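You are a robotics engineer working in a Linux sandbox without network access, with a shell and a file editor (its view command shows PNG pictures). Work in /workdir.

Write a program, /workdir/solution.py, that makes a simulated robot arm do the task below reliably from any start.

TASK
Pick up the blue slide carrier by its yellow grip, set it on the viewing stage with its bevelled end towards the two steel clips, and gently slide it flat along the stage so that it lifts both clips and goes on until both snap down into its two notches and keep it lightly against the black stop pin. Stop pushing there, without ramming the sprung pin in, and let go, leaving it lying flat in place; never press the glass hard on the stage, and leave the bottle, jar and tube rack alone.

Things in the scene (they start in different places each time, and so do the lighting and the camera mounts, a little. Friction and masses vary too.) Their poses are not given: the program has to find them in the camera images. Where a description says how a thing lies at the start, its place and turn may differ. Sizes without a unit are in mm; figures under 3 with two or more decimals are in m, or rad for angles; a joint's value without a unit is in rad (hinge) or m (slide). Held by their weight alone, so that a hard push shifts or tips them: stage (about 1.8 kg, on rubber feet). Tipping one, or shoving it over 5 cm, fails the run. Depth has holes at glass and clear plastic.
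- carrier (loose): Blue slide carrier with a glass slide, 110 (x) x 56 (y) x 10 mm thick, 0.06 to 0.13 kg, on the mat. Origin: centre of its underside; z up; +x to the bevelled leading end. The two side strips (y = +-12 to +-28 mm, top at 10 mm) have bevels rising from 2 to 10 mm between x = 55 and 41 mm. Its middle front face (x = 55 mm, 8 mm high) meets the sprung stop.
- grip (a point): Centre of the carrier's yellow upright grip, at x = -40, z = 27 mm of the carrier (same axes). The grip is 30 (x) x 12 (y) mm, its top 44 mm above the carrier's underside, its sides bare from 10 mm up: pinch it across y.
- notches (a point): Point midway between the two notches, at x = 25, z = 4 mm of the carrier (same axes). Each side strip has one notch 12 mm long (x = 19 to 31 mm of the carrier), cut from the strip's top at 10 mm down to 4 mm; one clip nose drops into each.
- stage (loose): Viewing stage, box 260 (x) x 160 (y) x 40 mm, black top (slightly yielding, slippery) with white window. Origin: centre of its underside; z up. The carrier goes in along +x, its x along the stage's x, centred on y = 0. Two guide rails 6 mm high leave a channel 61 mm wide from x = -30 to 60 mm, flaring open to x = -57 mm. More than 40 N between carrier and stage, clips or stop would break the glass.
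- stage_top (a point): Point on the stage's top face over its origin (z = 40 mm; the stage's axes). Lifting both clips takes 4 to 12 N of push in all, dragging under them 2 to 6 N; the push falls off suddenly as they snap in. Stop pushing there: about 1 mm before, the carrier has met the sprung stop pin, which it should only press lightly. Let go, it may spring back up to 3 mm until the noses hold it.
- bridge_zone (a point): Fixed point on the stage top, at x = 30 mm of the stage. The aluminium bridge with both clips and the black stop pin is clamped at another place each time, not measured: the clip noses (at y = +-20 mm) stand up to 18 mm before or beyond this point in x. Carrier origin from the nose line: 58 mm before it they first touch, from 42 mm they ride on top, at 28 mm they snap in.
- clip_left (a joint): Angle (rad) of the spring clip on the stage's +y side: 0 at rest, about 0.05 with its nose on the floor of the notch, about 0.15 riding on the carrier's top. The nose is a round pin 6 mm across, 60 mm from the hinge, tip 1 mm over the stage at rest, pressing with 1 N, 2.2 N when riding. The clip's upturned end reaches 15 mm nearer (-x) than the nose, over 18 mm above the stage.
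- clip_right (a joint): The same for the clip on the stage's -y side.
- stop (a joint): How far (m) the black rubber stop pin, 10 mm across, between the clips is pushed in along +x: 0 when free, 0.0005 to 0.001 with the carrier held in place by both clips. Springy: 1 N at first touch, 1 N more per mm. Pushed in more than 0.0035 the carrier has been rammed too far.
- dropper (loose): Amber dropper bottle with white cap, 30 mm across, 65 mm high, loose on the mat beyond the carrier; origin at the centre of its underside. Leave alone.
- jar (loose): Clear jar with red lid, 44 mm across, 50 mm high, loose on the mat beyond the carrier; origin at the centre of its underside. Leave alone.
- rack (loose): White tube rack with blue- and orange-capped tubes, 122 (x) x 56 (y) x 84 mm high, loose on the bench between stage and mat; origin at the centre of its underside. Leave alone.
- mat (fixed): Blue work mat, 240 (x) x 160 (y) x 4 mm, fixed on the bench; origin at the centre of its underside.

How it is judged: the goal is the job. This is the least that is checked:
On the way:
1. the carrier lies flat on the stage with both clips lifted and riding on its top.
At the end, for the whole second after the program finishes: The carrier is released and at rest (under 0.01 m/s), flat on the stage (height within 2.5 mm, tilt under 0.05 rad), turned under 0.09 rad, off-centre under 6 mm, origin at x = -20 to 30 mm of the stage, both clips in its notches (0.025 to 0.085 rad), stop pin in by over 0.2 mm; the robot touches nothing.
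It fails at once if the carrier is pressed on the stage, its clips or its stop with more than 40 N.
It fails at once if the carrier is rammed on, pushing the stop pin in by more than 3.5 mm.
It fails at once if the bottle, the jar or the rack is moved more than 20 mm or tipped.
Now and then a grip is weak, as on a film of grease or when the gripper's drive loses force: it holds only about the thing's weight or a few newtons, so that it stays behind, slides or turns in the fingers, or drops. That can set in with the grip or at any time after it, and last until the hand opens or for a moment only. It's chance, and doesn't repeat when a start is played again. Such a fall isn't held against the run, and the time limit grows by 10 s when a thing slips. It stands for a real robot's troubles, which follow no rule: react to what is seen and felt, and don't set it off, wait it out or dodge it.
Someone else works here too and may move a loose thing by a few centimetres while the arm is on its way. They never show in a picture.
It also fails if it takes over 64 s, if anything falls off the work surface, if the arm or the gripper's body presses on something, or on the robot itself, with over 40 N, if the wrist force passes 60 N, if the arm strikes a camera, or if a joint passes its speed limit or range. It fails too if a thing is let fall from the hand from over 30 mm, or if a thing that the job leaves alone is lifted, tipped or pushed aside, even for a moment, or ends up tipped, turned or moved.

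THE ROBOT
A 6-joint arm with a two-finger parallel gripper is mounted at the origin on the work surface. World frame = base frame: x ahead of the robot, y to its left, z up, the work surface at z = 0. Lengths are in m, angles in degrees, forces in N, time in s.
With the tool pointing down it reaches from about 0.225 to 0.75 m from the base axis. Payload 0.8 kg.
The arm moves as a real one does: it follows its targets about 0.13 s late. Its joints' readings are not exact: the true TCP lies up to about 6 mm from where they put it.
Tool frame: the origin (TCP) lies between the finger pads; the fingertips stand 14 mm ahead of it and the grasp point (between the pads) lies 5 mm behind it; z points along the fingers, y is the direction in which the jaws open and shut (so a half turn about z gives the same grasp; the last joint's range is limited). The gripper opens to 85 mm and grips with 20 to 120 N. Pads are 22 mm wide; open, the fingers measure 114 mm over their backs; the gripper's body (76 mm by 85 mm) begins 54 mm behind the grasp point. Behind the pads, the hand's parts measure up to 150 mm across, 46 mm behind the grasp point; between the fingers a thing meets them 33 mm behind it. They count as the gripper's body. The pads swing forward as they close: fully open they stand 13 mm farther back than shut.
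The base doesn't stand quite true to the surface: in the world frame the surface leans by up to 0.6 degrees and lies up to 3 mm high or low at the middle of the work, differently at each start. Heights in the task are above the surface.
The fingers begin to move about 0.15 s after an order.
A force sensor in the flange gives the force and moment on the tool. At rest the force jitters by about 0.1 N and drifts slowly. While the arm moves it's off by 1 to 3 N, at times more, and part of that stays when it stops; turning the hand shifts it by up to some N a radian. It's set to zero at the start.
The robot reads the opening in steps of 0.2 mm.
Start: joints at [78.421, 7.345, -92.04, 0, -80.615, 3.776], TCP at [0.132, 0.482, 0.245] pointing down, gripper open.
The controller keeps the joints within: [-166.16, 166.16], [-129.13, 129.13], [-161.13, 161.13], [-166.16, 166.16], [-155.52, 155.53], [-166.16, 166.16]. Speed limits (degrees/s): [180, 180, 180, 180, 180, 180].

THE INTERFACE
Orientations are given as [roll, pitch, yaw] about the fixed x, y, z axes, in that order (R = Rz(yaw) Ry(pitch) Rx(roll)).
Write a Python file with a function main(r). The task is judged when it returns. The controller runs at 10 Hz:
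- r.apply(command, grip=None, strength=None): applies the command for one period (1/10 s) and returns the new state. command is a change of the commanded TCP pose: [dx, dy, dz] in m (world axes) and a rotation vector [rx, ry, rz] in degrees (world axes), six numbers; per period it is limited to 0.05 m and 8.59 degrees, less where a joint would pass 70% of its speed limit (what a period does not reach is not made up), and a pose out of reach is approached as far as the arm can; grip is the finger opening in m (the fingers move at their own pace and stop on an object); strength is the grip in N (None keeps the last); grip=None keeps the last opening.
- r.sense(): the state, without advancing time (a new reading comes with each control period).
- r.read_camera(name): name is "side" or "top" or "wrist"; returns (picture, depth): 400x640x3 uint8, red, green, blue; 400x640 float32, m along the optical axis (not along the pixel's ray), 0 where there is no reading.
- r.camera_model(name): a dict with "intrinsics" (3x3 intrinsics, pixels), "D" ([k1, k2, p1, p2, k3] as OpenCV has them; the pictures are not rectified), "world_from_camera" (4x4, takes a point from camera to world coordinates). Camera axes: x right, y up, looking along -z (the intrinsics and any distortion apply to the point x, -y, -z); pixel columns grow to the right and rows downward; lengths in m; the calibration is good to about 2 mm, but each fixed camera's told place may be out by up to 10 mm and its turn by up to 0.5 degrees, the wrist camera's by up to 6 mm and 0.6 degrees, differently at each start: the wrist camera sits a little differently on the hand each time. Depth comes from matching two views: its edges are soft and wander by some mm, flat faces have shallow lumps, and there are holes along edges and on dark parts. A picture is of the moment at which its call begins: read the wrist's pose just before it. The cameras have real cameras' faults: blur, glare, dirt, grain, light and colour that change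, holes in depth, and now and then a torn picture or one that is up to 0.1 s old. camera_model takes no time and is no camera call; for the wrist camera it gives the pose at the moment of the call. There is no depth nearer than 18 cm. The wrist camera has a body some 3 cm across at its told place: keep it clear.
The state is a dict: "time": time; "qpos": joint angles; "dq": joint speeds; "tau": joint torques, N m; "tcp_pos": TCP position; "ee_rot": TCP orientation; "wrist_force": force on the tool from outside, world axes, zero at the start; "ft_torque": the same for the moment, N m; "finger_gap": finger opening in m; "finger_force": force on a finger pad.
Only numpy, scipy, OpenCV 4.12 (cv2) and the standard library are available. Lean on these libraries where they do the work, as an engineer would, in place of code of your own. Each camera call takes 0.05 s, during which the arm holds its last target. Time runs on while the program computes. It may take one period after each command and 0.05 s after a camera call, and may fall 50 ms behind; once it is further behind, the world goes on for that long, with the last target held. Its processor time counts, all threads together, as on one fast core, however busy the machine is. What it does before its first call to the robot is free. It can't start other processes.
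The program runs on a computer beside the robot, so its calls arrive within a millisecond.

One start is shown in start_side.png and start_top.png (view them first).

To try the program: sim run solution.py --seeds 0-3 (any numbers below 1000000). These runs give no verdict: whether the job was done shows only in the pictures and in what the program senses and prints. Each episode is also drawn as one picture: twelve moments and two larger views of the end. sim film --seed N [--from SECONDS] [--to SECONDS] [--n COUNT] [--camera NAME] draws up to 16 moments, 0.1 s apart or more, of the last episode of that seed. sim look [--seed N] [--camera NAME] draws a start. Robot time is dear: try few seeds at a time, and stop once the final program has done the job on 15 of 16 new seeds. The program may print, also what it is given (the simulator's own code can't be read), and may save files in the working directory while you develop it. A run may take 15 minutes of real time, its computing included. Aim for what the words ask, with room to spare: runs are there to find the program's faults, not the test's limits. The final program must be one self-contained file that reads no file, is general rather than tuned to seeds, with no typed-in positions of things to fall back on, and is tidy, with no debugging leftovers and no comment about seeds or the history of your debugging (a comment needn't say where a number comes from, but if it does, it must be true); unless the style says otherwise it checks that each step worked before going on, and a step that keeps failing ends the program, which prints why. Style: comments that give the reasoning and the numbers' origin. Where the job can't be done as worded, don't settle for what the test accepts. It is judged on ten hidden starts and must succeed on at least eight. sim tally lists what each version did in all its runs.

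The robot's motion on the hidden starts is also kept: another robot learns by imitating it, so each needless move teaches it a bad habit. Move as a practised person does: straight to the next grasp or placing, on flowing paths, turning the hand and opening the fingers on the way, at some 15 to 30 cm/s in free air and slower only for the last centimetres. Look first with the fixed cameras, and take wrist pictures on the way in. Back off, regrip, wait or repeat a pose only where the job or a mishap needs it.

View /workdir/start_side.png

View /workdir/start_top.png

```bash
cd /workdir; ls -la; sim --help; sim run --help; sim look --help; sim film --help; nproc; python3 -c "import cv2,scipy,numpy;print(cv2.__version__,scipy.__version__,numpy.__version__)"; python3 -c "import matplotlib"
```

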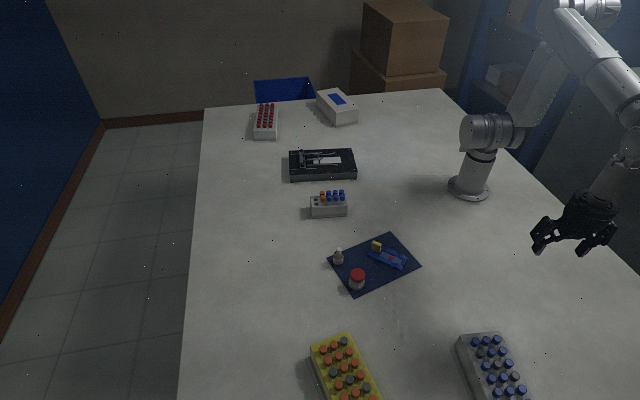

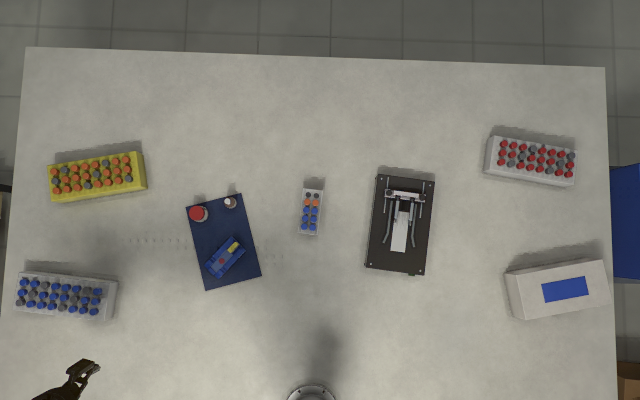

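```text
total 660
drwxr-xr-x  3 agent agent   4096 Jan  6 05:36 .
drwxr-xr-x 23 root  root    4096 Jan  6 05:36 ..
drwxr-xr-x  2 agent agent   4096 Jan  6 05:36 pics
-rw-r--r--  1 agent agent 371387 Jan  1  1970 start_side.png
-rw-r--r--  1 agent agent 290489 Jan  1  1970 start_top.png
usage: sim [-h] {run,look,film,tally} ...

positional arguments:
  {run,look,film,tally}

options:
  -h, --help            show this help message and exit
usage: sim run [-h] [--seeds SEEDS] [--film] program

positional arguments:
  program

options:
  -h, --help     show this help message and exit
  --seeds SEEDS
  --film
usage: sim look [-h] [--seed SEED] [--camera CAMERA]

options:
  -h, --help       show this help message and exit
  --seed SEED
  --camera CAMERA
usage: sim film [-h] [--seed SEED] [--from START] [--to STOP] [--n N]
                [--camera CAMERA]

options:
  -h, --help       show this help message and exit
  --seed SEED
  --from START
  --to STOP
  --n N
  --camera CAMERA
4
4.12.0 1.16.1 2.3.5
Traceback (most recent call last):
  File "<string>", line 1, in <module>
    import matplotlib
ModuleNotFoundError: No module named 'matplotlib'
```

```bash
cd /workdir; for s in 0 1 2 3 4 5 6 7; do sim look --seed $s --camera top; done; sim look --seed 1 --camera wrist; sim look --seed 1; ls pics; sim tally
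```

```text
picture: /workdir/pics/look_1.png
picture: /workdir/pics/look_2.png
picture: /workdir/pics/look_3.png
picture: /workdir/pics/look_4.png
picture: /workdir/pics/look_5.png
picture: /workdir/pics/look_6.png
picture: /workdir/pics/look_7.png
picture: /workdir/pics/look_8.png
picture: /workdir/pics/look_9.png
picture: /workdir/pics/look_10.png
look_1.png
look_10.png
look_2.png
look_3.png
look_4.png
look_5.png
look_6.png
look_7.png
look_8.png
look_9.png
no runs yet
```

```bash
cd /workdir; python3 -c "
import cv2,numpy as np
I=[cv2.imread(f'pics/look_{i}.png') for i in range(1,11)]
print([i.shape for i in I])
I=[cv2.resize(i,(640,400)) for i in I[:9]]
cv2.imwrite('pics/m.png',np.vstack([np.hstack(I[i:i+3]) for i in (0,3,6)]))"
```

View /workdir/pics/m.png

```text
[(400, 640, 3), (400, 640, 3), (400, 640, 3), (400, 640, 3), (400, 640, 3), (400, 640, 3), (400, 640, 3), (400, 640, 3), (400, 640, 3), (400, 640, 3)]
```

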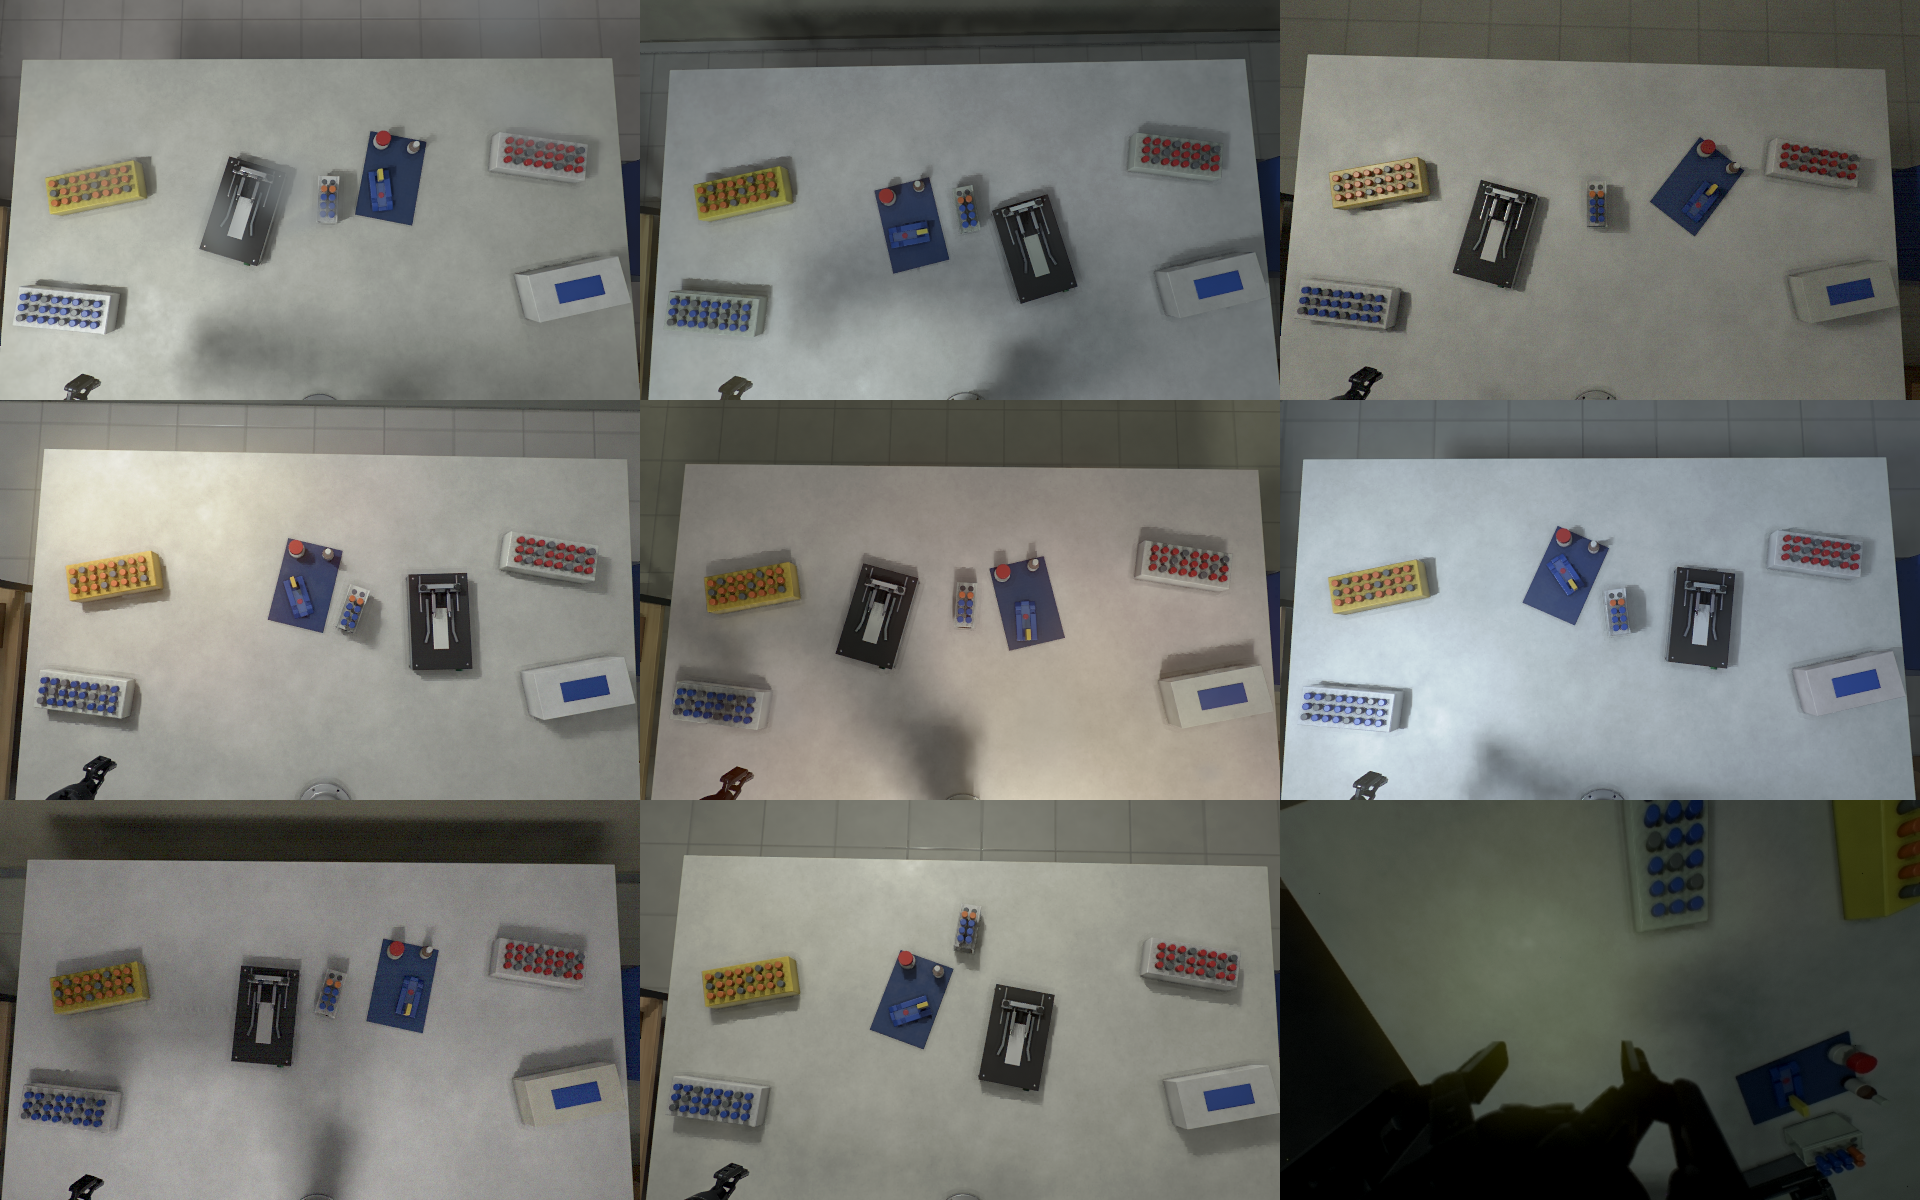

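```bash
cd /workdir; mkdir -p d; cat > grab.py <<'E'
import pickle,glob,numpy as np
def main(r):
    s=r.sense(); o={'s':s}
    for c in ('top','side','wrist'):
        o[c]=(r.camera_model(c),)+tuple(r.read_camera(c))
    o['top2']=(r.camera_model('top'),)+tuple(r.read_camera('top'))
    k=abs(hash(o['top'][0]['world_from_camera'].tobytes() if hasattr(o['top'][0]['world_from_camera'],'tobytes') else str(o['top'][0])))%100000
    pickle.dump(o,open(f'd/g{k}.pkl','wb'))
    np.set_printoptions(precision=4,suppress=True)
    print('file',k); print(s)
    for c in ('top','side','wrist'): print(c,o[c][0])
E
sim run grab.py --seeds 0-7 > g.log; head -70 g.log; grep -E "file|seed" g.log; ls d
```

```text
seed 0: ran (1.5 s)
  peaks (forces smoothed over 0.04 s; joint_speed as a share of its limit): {'wrist_N': 0.02, 'joint_speed': 0.0}
  printed:
    file 74774
    {'time': 0.0, 'qpos': array([ 78.42  ,   7.3691, -92.0401,   0.0083, -80.6142,   3.7737]), 'dq': array([ 0.0532, -0.0222, -0.0845, -0.0584, -0.1193,  0.0001]), 'tau': array([ -0.0048, -15.791 ,  13.8297,  -0.5188,  -0.0393,   0.0023]), 'tcp_pos': array([0.1323, 0.4822, 0.2451]), 'ee_rot': array([-179.9934,    0.0239,   74.6564]), 'wrist_force': array([0., 0., 0.]), 'ft_torque': array([-0.    , -0.0007,  0.0004]), 'finger_force': 0.0, 'finger_gap': 0.08534399999999999}
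    top {'intrinsics': array([[434.235,   0.   , 321.485],
           [  0.   , 434.235, 201.515],
           [  0.   ,   0.   ,   1.   ]]), 'D': array([0., 0., 0., 0., 0.]), 'world_from_camera': array([[-0.0102,  0.9938, -0.1108,  0.4569],
           [-0.9999, -0.0105, -0.0027, -0.0108],
           [-0.0039,  0.1107,  0.9938,  1.2   ],
           [ 0.    ,  0.    ,  0.    ,  1.    ]])}
    side {'intrinsics': array([[341.7111,   0.    , 319.5   ],
           [  0.    , 341.7111, 199.5   ],
           [  0.    ,   0.    ,   1.    ]]), 'D': array([0., 0., 0., 0., 0.]), 'world_from_camera': array([[-0.985 , -0.0992,  0.1414,  0.7433],
           [ 0.1716, -0.6594,  0.7319,  0.8295],
           [ 0.0206,  0.7452,  0.6665,  0.8207],
           [ 0.    ,  0.    ,  0.    ,  1.    ]])}
    wrist {'intrinsics': array([[195.0933,   0.    , 321.64  ],
           [  0.    , 195.2067, 202.5533],
           [  0.    ,   0.    ,   1.    ]]), 'D': array([0., 0., 0., 0., 0.]), 'world_from_camera': array([[ 0.9641,  0.2538,  0.0783,  0.1759],
           [-0.2656,  0.9209,  0.2853,  0.5487],
           [ 0.0003, -0.2958,  0.9552,  0.3737],
           [ 0.    ,  0.    ,  0.    ,  1.    ]])}
seed 1: ran (1.5 s)
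  peaks (forces smoothed over 0.04 s; joint_speed as a share of its limit): {'wrist_N': 0.03, 'joint_speed': 0.0}
  printed:
    file 80608
    {'time': 0.0, 'qpos': array([ 78.4214,   7.3698, -92.0919,   0.0076, -80.6141,   3.7763]), 'dq': array([-0.0196,  0.0233, -0.0732, -0.0349,  0.1187,  0.1178]), 'tau': array([ -0.1307, -15.65  ,  12.6817,  -0.5317,  -0.0201,   0.0054]), 'tcp_pos': array([0.1322, 0.4819, 0.2447]), 'ee_rot': array([-179.9975,    0.0761,   74.6554]), 'wrist_force': array([0., 0., 0.]), 'ft_torque': array([0.0081, 0.0054, 0.0031]), 'finger_force': 0.0, 'finger_gap': 0.08534399999999999}
    top {'intrinsics': array([[434.235,   0.   , 321.485],
           [  0.   , 434.235, 201.515],
           [  0.   ,   0.   ,   1.   ]]), 'D': array([0., 0., 0., 0., 0.]), 'world_from_camera': array([[-0.02  ,  0.9935, -0.1124,  0.4443],
           [-0.9998, -0.0204, -0.0028,  0.0086],
           [-0.0051,  0.1123,  0.9937,  1.2162],
           [ 0.    ,  0.    ,  0.    ,  1.    ]])}
    side {'intrinsics': array([[341.7111,   0.    , 319.5   ],
           [  0.    , 341.7111, 199.5   ],
           [  0.    ,   0.    ,   1.    ]]), 'D': array([0., 0., 0., 0., 0.]), 'world_from_camera': array([[-0.9786, -0.1418,  0.1489,  0.7497],
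           [ 0.2055, -0.6496,  0.7319,  0.8484],
           [-0.0071,  0.7469,  0.6649,  0.8263],
           [ 0.    ,  0.    ,  0.    ,  1.    ]])}
    wrist {'intrinsics': array([[195.0933,   0.    , 321.64  ],
           [  0.    , 195.2067, 202.5533],
           [  0.    ,   0.    ,   1.    ]]), 'D': array([0., 0., 0., 0., 0.]), 'world_from_camera': array([[ 0.9641,  0.2538,  0.0785,  0.1759],
           [-0.2656,  0.9206,  0.2861,  0.5485],
           [ 0.0003, -0.2967,  0.955 ,  0.3732],
           [ 0.    ,  0.    ,  0.    ,  1.    ]])}
seed 2: ran (1.5 s)
  peaks (forces smoothed over 0.04 s; joint_speed as a share of its limit): {'wrist_N': 0.02, 'joint_speed': 0.0}
  printed:
    file 32240
    {'time': 0.0, 'qpos': array([ 78.4221,   7.3474, -92.0407,   0.0081, -80.6149,   3.777 ]), 'dq': array([-0.0352, -0.0483,  0.0625,  0.0415,  0.1609, -0.0803]), 'tau': array([  0.0253, -18.0005,  13.8234,  -0.5157,  -0.0415,  -0.0041]), 'tcp_pos': array([0.1323, 0.4822, 0.2453]), 'ee_rot': array([-179.9922,    0.0035,   74.6552]), 'wrist_force': array([0., 0., 0.]), 'ft_torque': array([-0.0001,  0.0012,  0.0009]), 'finger_force': 0.0, 'finger_gap': 0.08534399999999999}
    top {'intrinsics': array([[434.235,   0.   , 321.485],
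           [  0.   , 434.235, 201.515],
           [  0.   ,   0.   ,   1.   ]]), 'D': array([0., 0., 0., 0., 0.]), 'world_from_camera': array([[ 0.0138,  0.9927, -0.1194,  0.447 ],
           [-0.9997,  0.016 ,  0.0168,  0.0145],
           [ 0.0186,  0.1192,  0.9927,  1.2243],
           [ 0.    ,  0.    ,  0.    ,  1.    ]])}
    side {'intrinsics': array([[341.7111,   0.    , 319.5   ],
           [  0.    , 341.7111, 199.5   ],
           [  0.    ,   0.    ,   1.    ]]), 'D': array([0., 0., 0., 0., 0.]), 'world_from_camera': array([[-0.9876, -0.1066,  0.1156,  0.7387],
           [ 0.1573, -0.6705,  0.7251,  0.8484],
           [ 0.0002,  0.7343,  0.6789,  0.8564],
           [ 0.    ,  0.    ,  0.    ,  1.    ]])}
    wrist {'intrinsics': array([[195.0933,   0.    , 321.64  ],
           [  0.    , 195.2067, 202.5533],
           [  0.    ,   0.    ,   1.    ]]), 'D': array([0., 0., 0., 0., 0.]), 'world_from_camera': array([[ 0.9641,  0.2538,  0.0782,  0.1759],
           [-0.2656,  0.921 ,  0.2849,  0.5487],
           [ 0.0003, -0.2955,  0.9554,  0.3739],
           [ 0.    ,  0.    ,  0.    ,  1.    ]])}
seed 3: ran (1.5 s)
seed 0: ran (1.5 s)
    file 74774
seed 1: ran (1.5 s)
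    file 80608
seed 2: ran (1.5 s)
    file 32240
seed 3: ran (1.5 s)
    file 77084
seed 4: ran (1.5 s)
    file 84831
seed 5: ran (1.5 s)
    file 18715
seed 6: ran (1.5 s)
    file 62540
seed 7: ran (1.5 s)
    file 77782
g18715.pkl
g32240.pkl
g62540.pkl
g74774.pkl
g77084.pkl
g77782.pkl
g80608.pkl
g84831.pkl
```

```bash
cd /workdir; i=0; for k in $(grep file g.log | awk '{print $2}'); do mv d/g$k.pkl d/s$i.pkl; i=$((i+1)); done
cat > v.py <<'E'
import pickle,numpy as np,cv2
from scipy.spatial.transform import Rotation as R
np.set_printoptions(precision=4,suppress=True)
rows=[]
for i in (0,1,4):
    o=pickle.load(open(f'd/s{i}.pkl','rb'))
    m,im,d=o['top'];K=m['intrinsics'];T=m['world_from_camera']
    v,u=np.mgrid[:400,:640]
    P=np.dstack([(u-K[0,2])/K[0,0]*d,-(v-K[1,2])/K[1,1]*d,-d])@T[:3,:3].T+T[:3,3]
    h=cv2.applyColorMap(np.clip((P[...,2]+.02)/.12*255,0,255).astype(np.uint8),cv2.COLORMAP_TURBO);h[d==0]=0
    rows.append(cv2.resize(np.hstack([im[120:320,170:470,::-1],h[120:320,170:470]]),None,fx=3,fy=3,interpolation=cv2.INTER_CUBIC))
    s=o['s'];Rt=R.from_euler('xyz',s['ee_rot'],degrees=True).as_matrix();W=o['wrist'][0]['world_from_camera']
    print(Rt.T@(W[:3,3]-s['tcp_pos']),'\n',Rt.T@W[:3,:3])
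cv2.imwrite('pics/m.png',np.vstack(rows))
E
python3 v.py
```

View /workdir/pics/m.png

```text
[ 0.0757  0.0245 -0.1287] 
 [[-0.0011  0.9554  0.2954]
 [ 1.      0.0011 -0.0001]
 [-0.0004  0.2954 -0.9554]]
[ 0.0757  0.0245 -0.1287] 
 [[-0.001   0.9554  0.2954]
 [ 1.      0.0011 -0.0001]
 [-0.0004  0.2954 -0.9554]]
[ 0.0757  0.0245 -0.1287] 
 [[-0.001   0.9554  0.2954]
 [ 1.      0.0011 -0.0001]
 [-0.0004  0.2954 -0.9554]]
```

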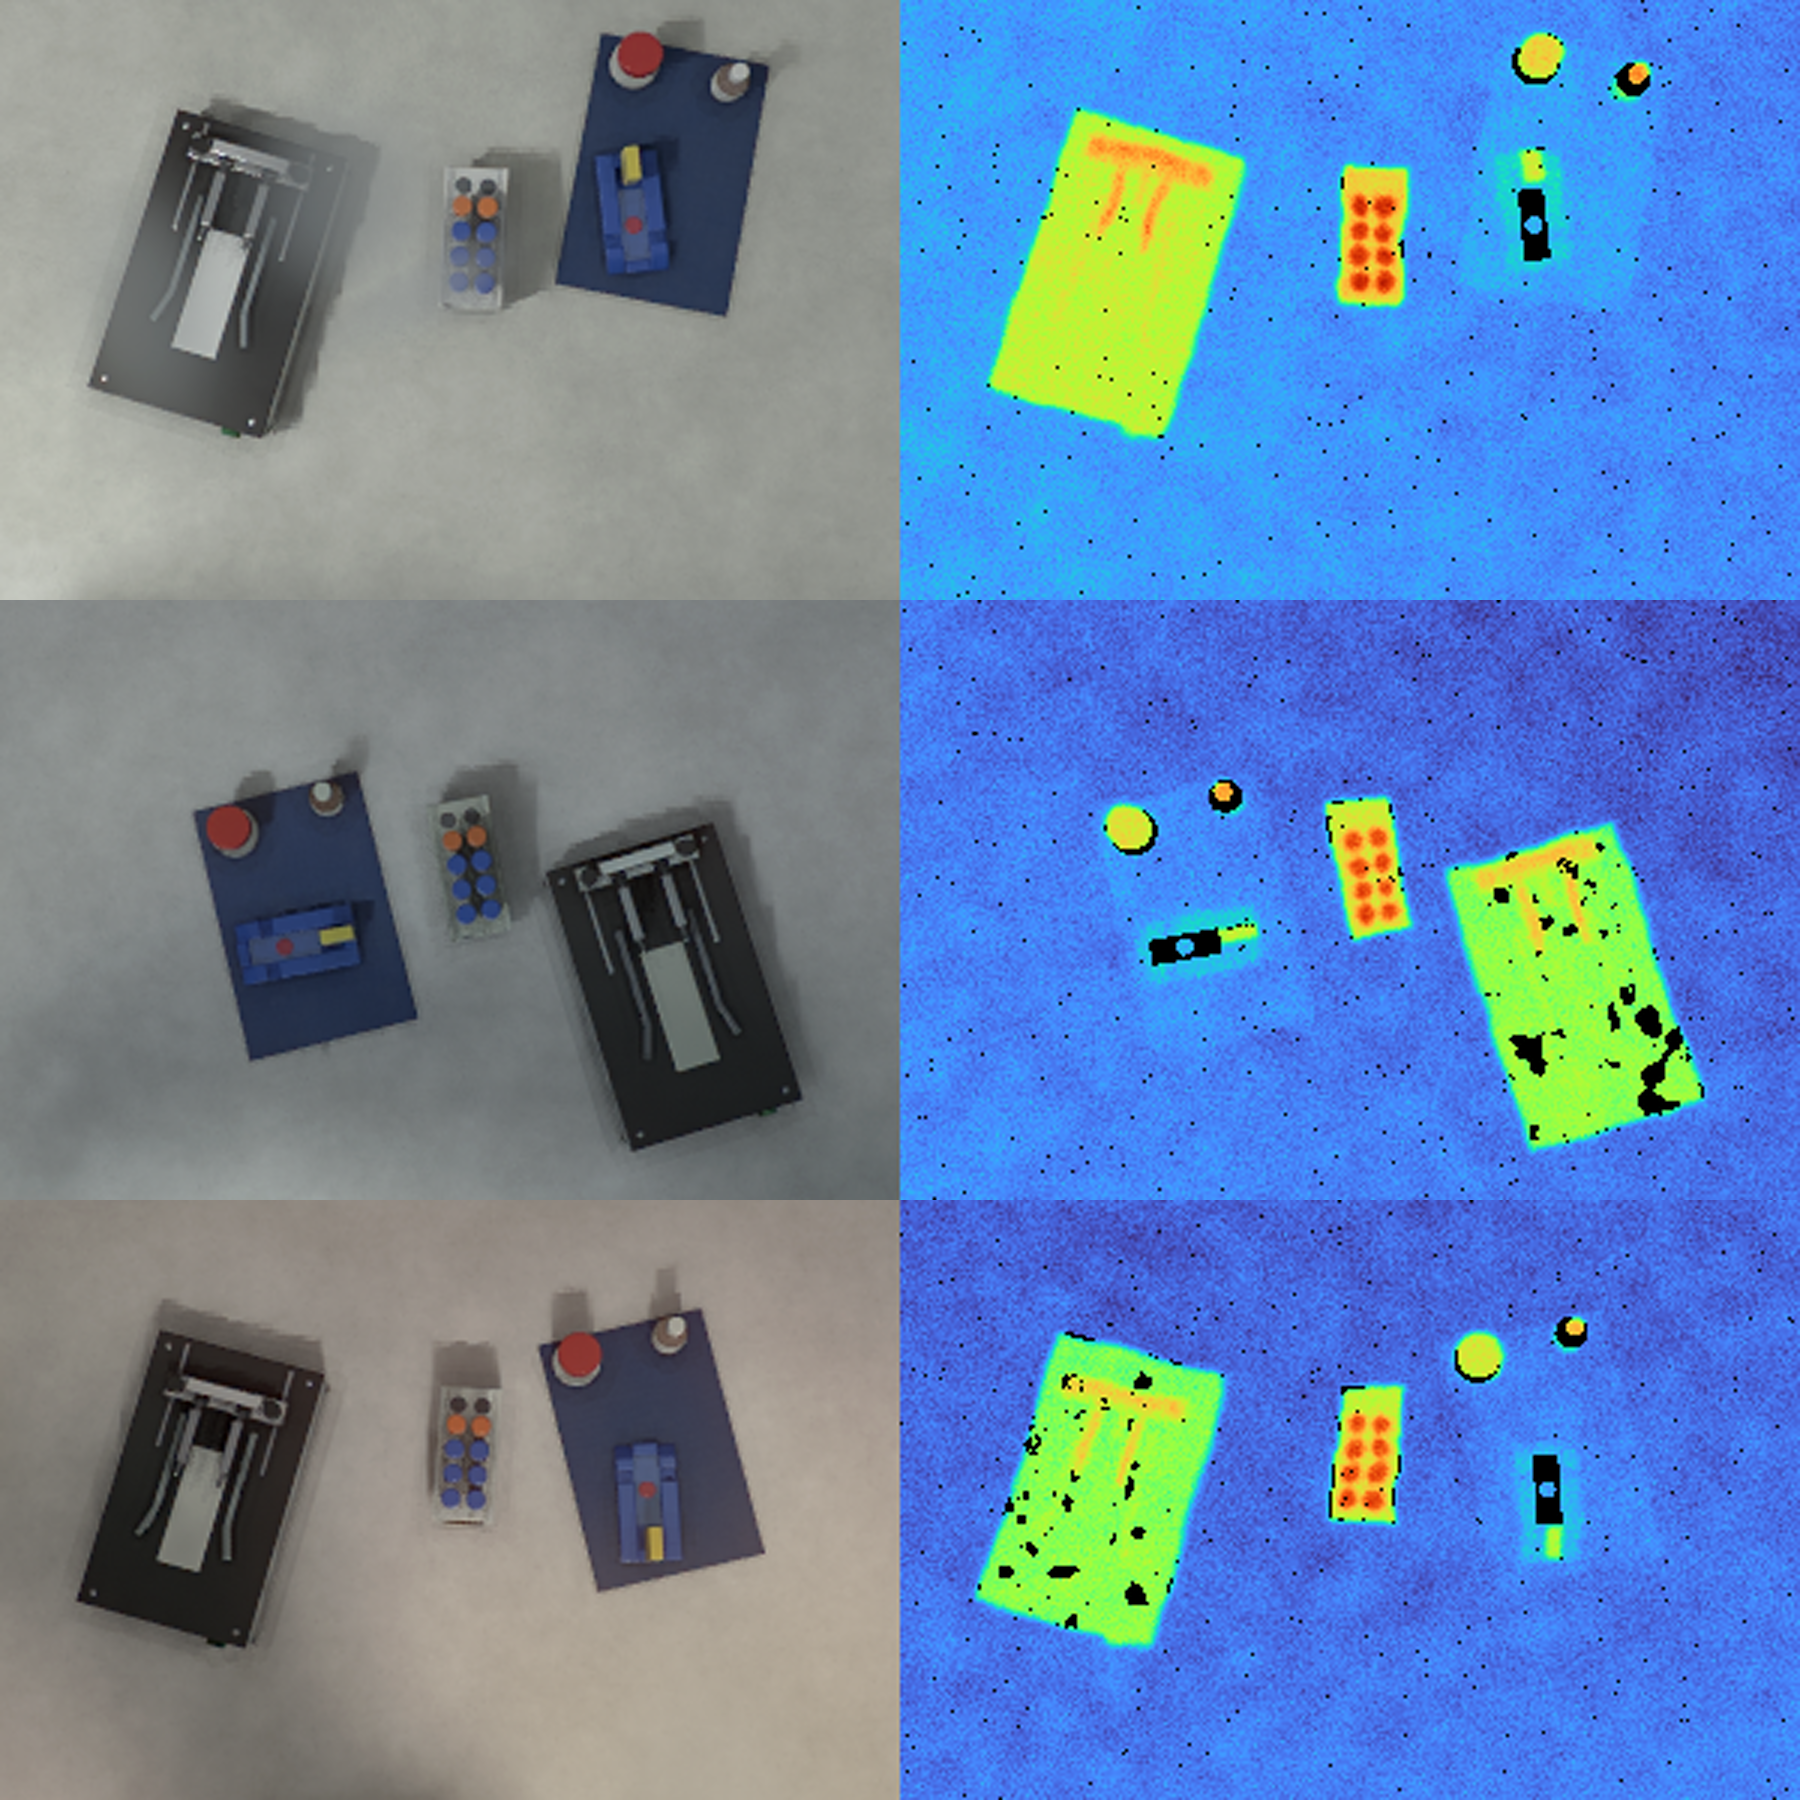

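```bash
cd /workdir; cat > c0.py <<'E'
import numpy as np, cv2, pickle
from scipy.spatial.transform import Rotation as Rot
def cloud(m,d):
    K=m['intrinsics'];T=m['world_from_camera']
    v,u=np.mgrid[:400,:640]
    return np.dstack([(u-K[0,2])/K[0,0]*d,-(v-K[1,2])/K[1,1]*d,-d])@T[:3,:3].T+T[:3,3]
def coarse(m,im,d):
    P=cloud(m,d); ok=(d>0)&(abs(P[...,2])<.03)
    Q=P[::4,::4][ok[::4,::4]]; A=np.c_[Q[:,:2],np.ones(len(Q))]; k=np.ones(len(Q),bool)
    for t in (.01,.005,.004):
        c=np.linalg.lstsq(A[k],Q[k,2],rcond=None)[0]; k=abs(A@c-Q[:,2])<t
    h=P[...,2]-P[...,:2]@c[:2]-c[2]
    w=np.median(im[ok],axis=0); f=(im/w).astype(np.float32)
    hsv=cv2.cvtColor(f,cv2.COLOR_RGB2HSV)
    st=(((h>.022)&(h<.085))|(d==0)).astype(np.uint8)
    st=cv2.morphologyEx(st,cv2.MORPH_OPEN,cv2.getStructuringElement(cv2.MORPH_ELLIPSE,(31,31)))
    n,l=cv2.connectedComponents(st);S=None
    for i in range(1,n):
        k=(l==i)&(d>0)
        if k.sum()<500: continue
        (cx,cy),(a,b),an=cv2.minAreaRect((P[k][:,:2]*1000).astype(np.float32))
        if a<b:a,b,an=b,a,an+90
        print(' box',round(cx),round(cy),round(a),round(b),round(an),np.median(h[k]).round(4))
        if abs(a-260)<25 and abs(b-160)<25 and abs(np.median(h[k])-.04)<.008:
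            an=np.radians(an);e=np.array([np.cos(an),np.sin(an)]);c0=np.array([cx,cy])/1000
            if np.mean((P[k&(h>.055)][:,:2]-c0)@e)<0:e=-e
            S=(*c0,np.arctan2(e[1],e[0]))
    y=((hsv[...,0]>38)&(hsv[...,0]<75)&(hsv[...,1]>.4)&(hsv[...,2]>.3)).astype(np.uint8)
    blue=(hsv[...,0]>200)&(hsv[...,0]<255)&(hsv[...,1]>.3)
    n,l,stt,cen=cv2.connectedComponentsWithStats(y);C=None
    for i in range(1,n):
        k=(l==i)&(d>0)
        if not 15<k.sum()<200: continue
        top=k&(h>np.percentile(h[k],80)-.008)
        g=P[top].mean(0); dist=np.linalg.norm(P[...,:2]-g[:2],axis=2)
        near=(dist<.03)&(d>0)&~k
        print(' yel',g.round(3),k.sum(),np.percentile(h[k],80).round(3),blue[near].mean().round(2),np.median(hsv[k],axis=0))
        if blue[near].mean()>.5:
            b=blue&(dist<.1)&(h>.009)&(h<.02)&(d>0)
            e=P[b][:,:2].mean(0)-g[:2]; C=(*g[:2],np.arctan2(e[1],e[0]))
    print('plane',c.round(4),'S',np.round(S,3),'C',np.round(C,3))
    return S,C
wrap=lambda a:(a+np.pi)%(2*np.pi)-np.pi
def main(r):
    s=r.sense(); L={'st':[],'im':[]}
    def pic(c='wrist',tag=''):
        m=r.camera_model(c); s=r.sense(); im,d=r.read_camera(c); L['im'].append((c,tag,s,m,im,d)); return m,im,d
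    S,C=coarse(*pic('top')); pic()
    cur=np.r_[s['tcp_pos'],np.radians(s['ee_rot'][2])]
    def go(g,T,grip=None):
        nonlocal cur
        a=cur.copy();n=int(T*10)
        for i in range(1,n+1):
            t=i/n;p=a+(np.array(g)-a)*(3*t*t-2*t**3);dd=p-cur;cur=p
            s=r.apply([*dd[:3],0,0,np.degrees(dd[3])],grip=grip,strength=60);L['st'].append((cur.copy(),s))
    az=np.arctan2(C[1],C[0]);yaw=az+np.clip(wrap(C[2]-az),-2.83,2.83)
    go([C[0],C[1],.16,yaw],max(3,abs(yaw-cur[3])*1.1),.05);go(cur,.3);pic(tag='c')
    for z in (.11,.07,.036):
        go([C[0],C[1],z,yaw],.6);go(cur,.3);pic(tag='c')
    go(cur,1,0);pic(tag='g')
    go([C[0],C[1],.15,yaw],1);go(cur,.3);pic(tag='h')
    p=np.array(S[:2])-.11*np.array([np.cos(S[2]),np.sin(S[2])])
    go([*p,.15,S[2]],max(2,abs(S[2]-yaw)*1.1));go(cur,.3);pic(tag='s');pic('top');pic('side')
    for z in (.12,.095):
        go([*p,z,S[2]],.5);go(cur,.3);pic(tag='s')
    k=int(abs(C[0])*1e5);print('file',k);pickle.dump(L,open(f'd/w{k}.pkl','wb'))
if __name__=='__main__':
    for i in range(8): print(i);coarse(*pickle.load(open(f'd/s{i}.pkl','rb'))['top'])
E
python3 c0.py
```

```text
0
 box 706 -607 256 115 82 0.0573
 box 567 207 264 168 164 0.0413
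 box 633 610 261 112 101 0.0575
 box 307 673 267 110 84 0.058
 yel [ 0.657 -0.167  0.047] 43 0.047 0.85 [52.21621    0.5232035  1.1088436]
plane [-0.0023  0.0072  0.0042] S [ 0.567  0.207 -0.286] C [ 0.657 -0.167 -3.043]
1
 box 697 -594 260 116 82 0.0575
 box 616 622 259 113 101 0.0579
 box 447 -184 266 168 16 0.0413
 box 291 682 264 110 85 0.0579
 yel [0.5   0.12  0.044] 41 0.049 0.92 [57.171696   0.5086936  1.0650407]
 yel [ 0.508  1.317 -0.593] 39 -0.6 0.0 [43.187454    0.40970972  0.5691057 ]
plane [-0.011   0.0072  0.0024] S [ 0.447 -0.184  0.28 ] C [0.5   0.12  1.741]
2
 box 713 -604 253 117 81 0.0574
 box 632 607 254 113 101 0.0574
 box 499 282 266 169 166 0.0409
 box 308 669 263 109 85 0.058
 yel [0.685 0.493 0.057] 42 0.049 0.0 [43.79795     0.46251443  0.7419355 ]
 yel [0.658 0.486 0.059] 33 0.052 0.0 [46.079987    0.43678153  0.7419355 ]
 yel [0.609 0.503 0.06 ] 122 0.054 0.0 [44.715904    0.47127494  0.8508065 ]
 yel [ 0.628 -0.31   0.045] 57 0.044 0.86 [46.66366    0.5740212  1.0241935]
 yel [0.572 0.649 0.058] 78 0.051 0.0 [45.288803   0.4822425  0.9596774]
plane [0.0053 0.0085 0.0011] S [ 0.499  0.282 -0.244] C [ 0.628 -0.31   2.38 ]
3
 box 705 -613 261 114 80 0.0569
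 box 624 598 253 111 102 0.0571
 box 519 -308 263 167 1 0.0405
 box 299 659 255 111 85 0.0571
 yel [0.619 0.676 0.059] 30 0.058 0.0 [40.537045    0.57136977  1.0345912 ]
 yel [0.604 0.615 0.062] 24 0.061 0.0 [40.766747    0.58280236  1.0408804 ]
 yel [0.615 0.093 0.047] 42 0.044 0.81 [43.653996   0.5212648  1.2232704]
 yel [0.599 0.646 0.059] 24 0.058 0.0 [39.621075    0.60189396  0.9528302 ]
plane [ 0.0084 -0.0028 -0.0003] S [ 0.519 -0.308  0.023] C [ 0.615  0.093 -2.783]
4
 box 692 -606 263 116 80 0.0573
 box 622 605 254 112 101 0.057
 box 544 246 265 169 166 0.0408
 box 298 670 257 108 84 0.0569
 yel [ 0.535  1.355 -0.592] 53 -0.584 0.0 [43.64122    0.4113371  0.5486111]
 yel [ 0.496 -0.166  0.04 ] 49 0.046 0.63 [50.352325   0.5159883  1.1875   ]
plane [-0.0093 -0.0012  0.0011] S [ 0.544  0.246 -0.253] C [ 0.496 -0.166  0.031]
5
 box 700 -606 250 115 80 0.0566
 box 627 604 257 111 102 0.0575
 box 527 -278 266 168 172 0.0408
 box 302 671 262 110 84 0.0578
 yel [0.622 0.075 0.04 ] 44 0.047 0.92 [47.101387    0.51901245  1.0632912 ]
plane [-0.0007  0.0089 -0.0059] S [ 0.527 -0.278 -0.147] C [0.622 0.075 0.662]
6
 box 703 -607 254 116 81 0.0575
 box 616 604 261 111 101 0.0576
 box 548 142 267 165 176 0.0406
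 box 294 661 265 110 84 0.0579
 yel [0.625 0.614 0.062] 75 0.06 0.0 [46.571934   0.6717719  0.5367647]
 yel [ 0.569 -0.245  0.054] 46 0.048 0.9 [48.36547    0.5232767  1.0735294]
plane [-0.0059 -0.0048  0.0106] S [ 0.548  0.142 -0.066] C [ 0.569 -0.245 -0.144]
7
 box 706 -611 259 115 83 0.0579
 box 618 605 259 113 103 0.0573
 box 490 -136 264 167 171 0.041
 box 293 663 260 113 84 0.0577
 yel [0.565 0.122 0.046] 41 0.047 0.88 [49.87915    0.5290215  1.1111112]
plane [ 0.0104  0.0072 -0.0066] S [ 0.49  -0.136 -0.151] C [0.565 0.122 1.806]
```

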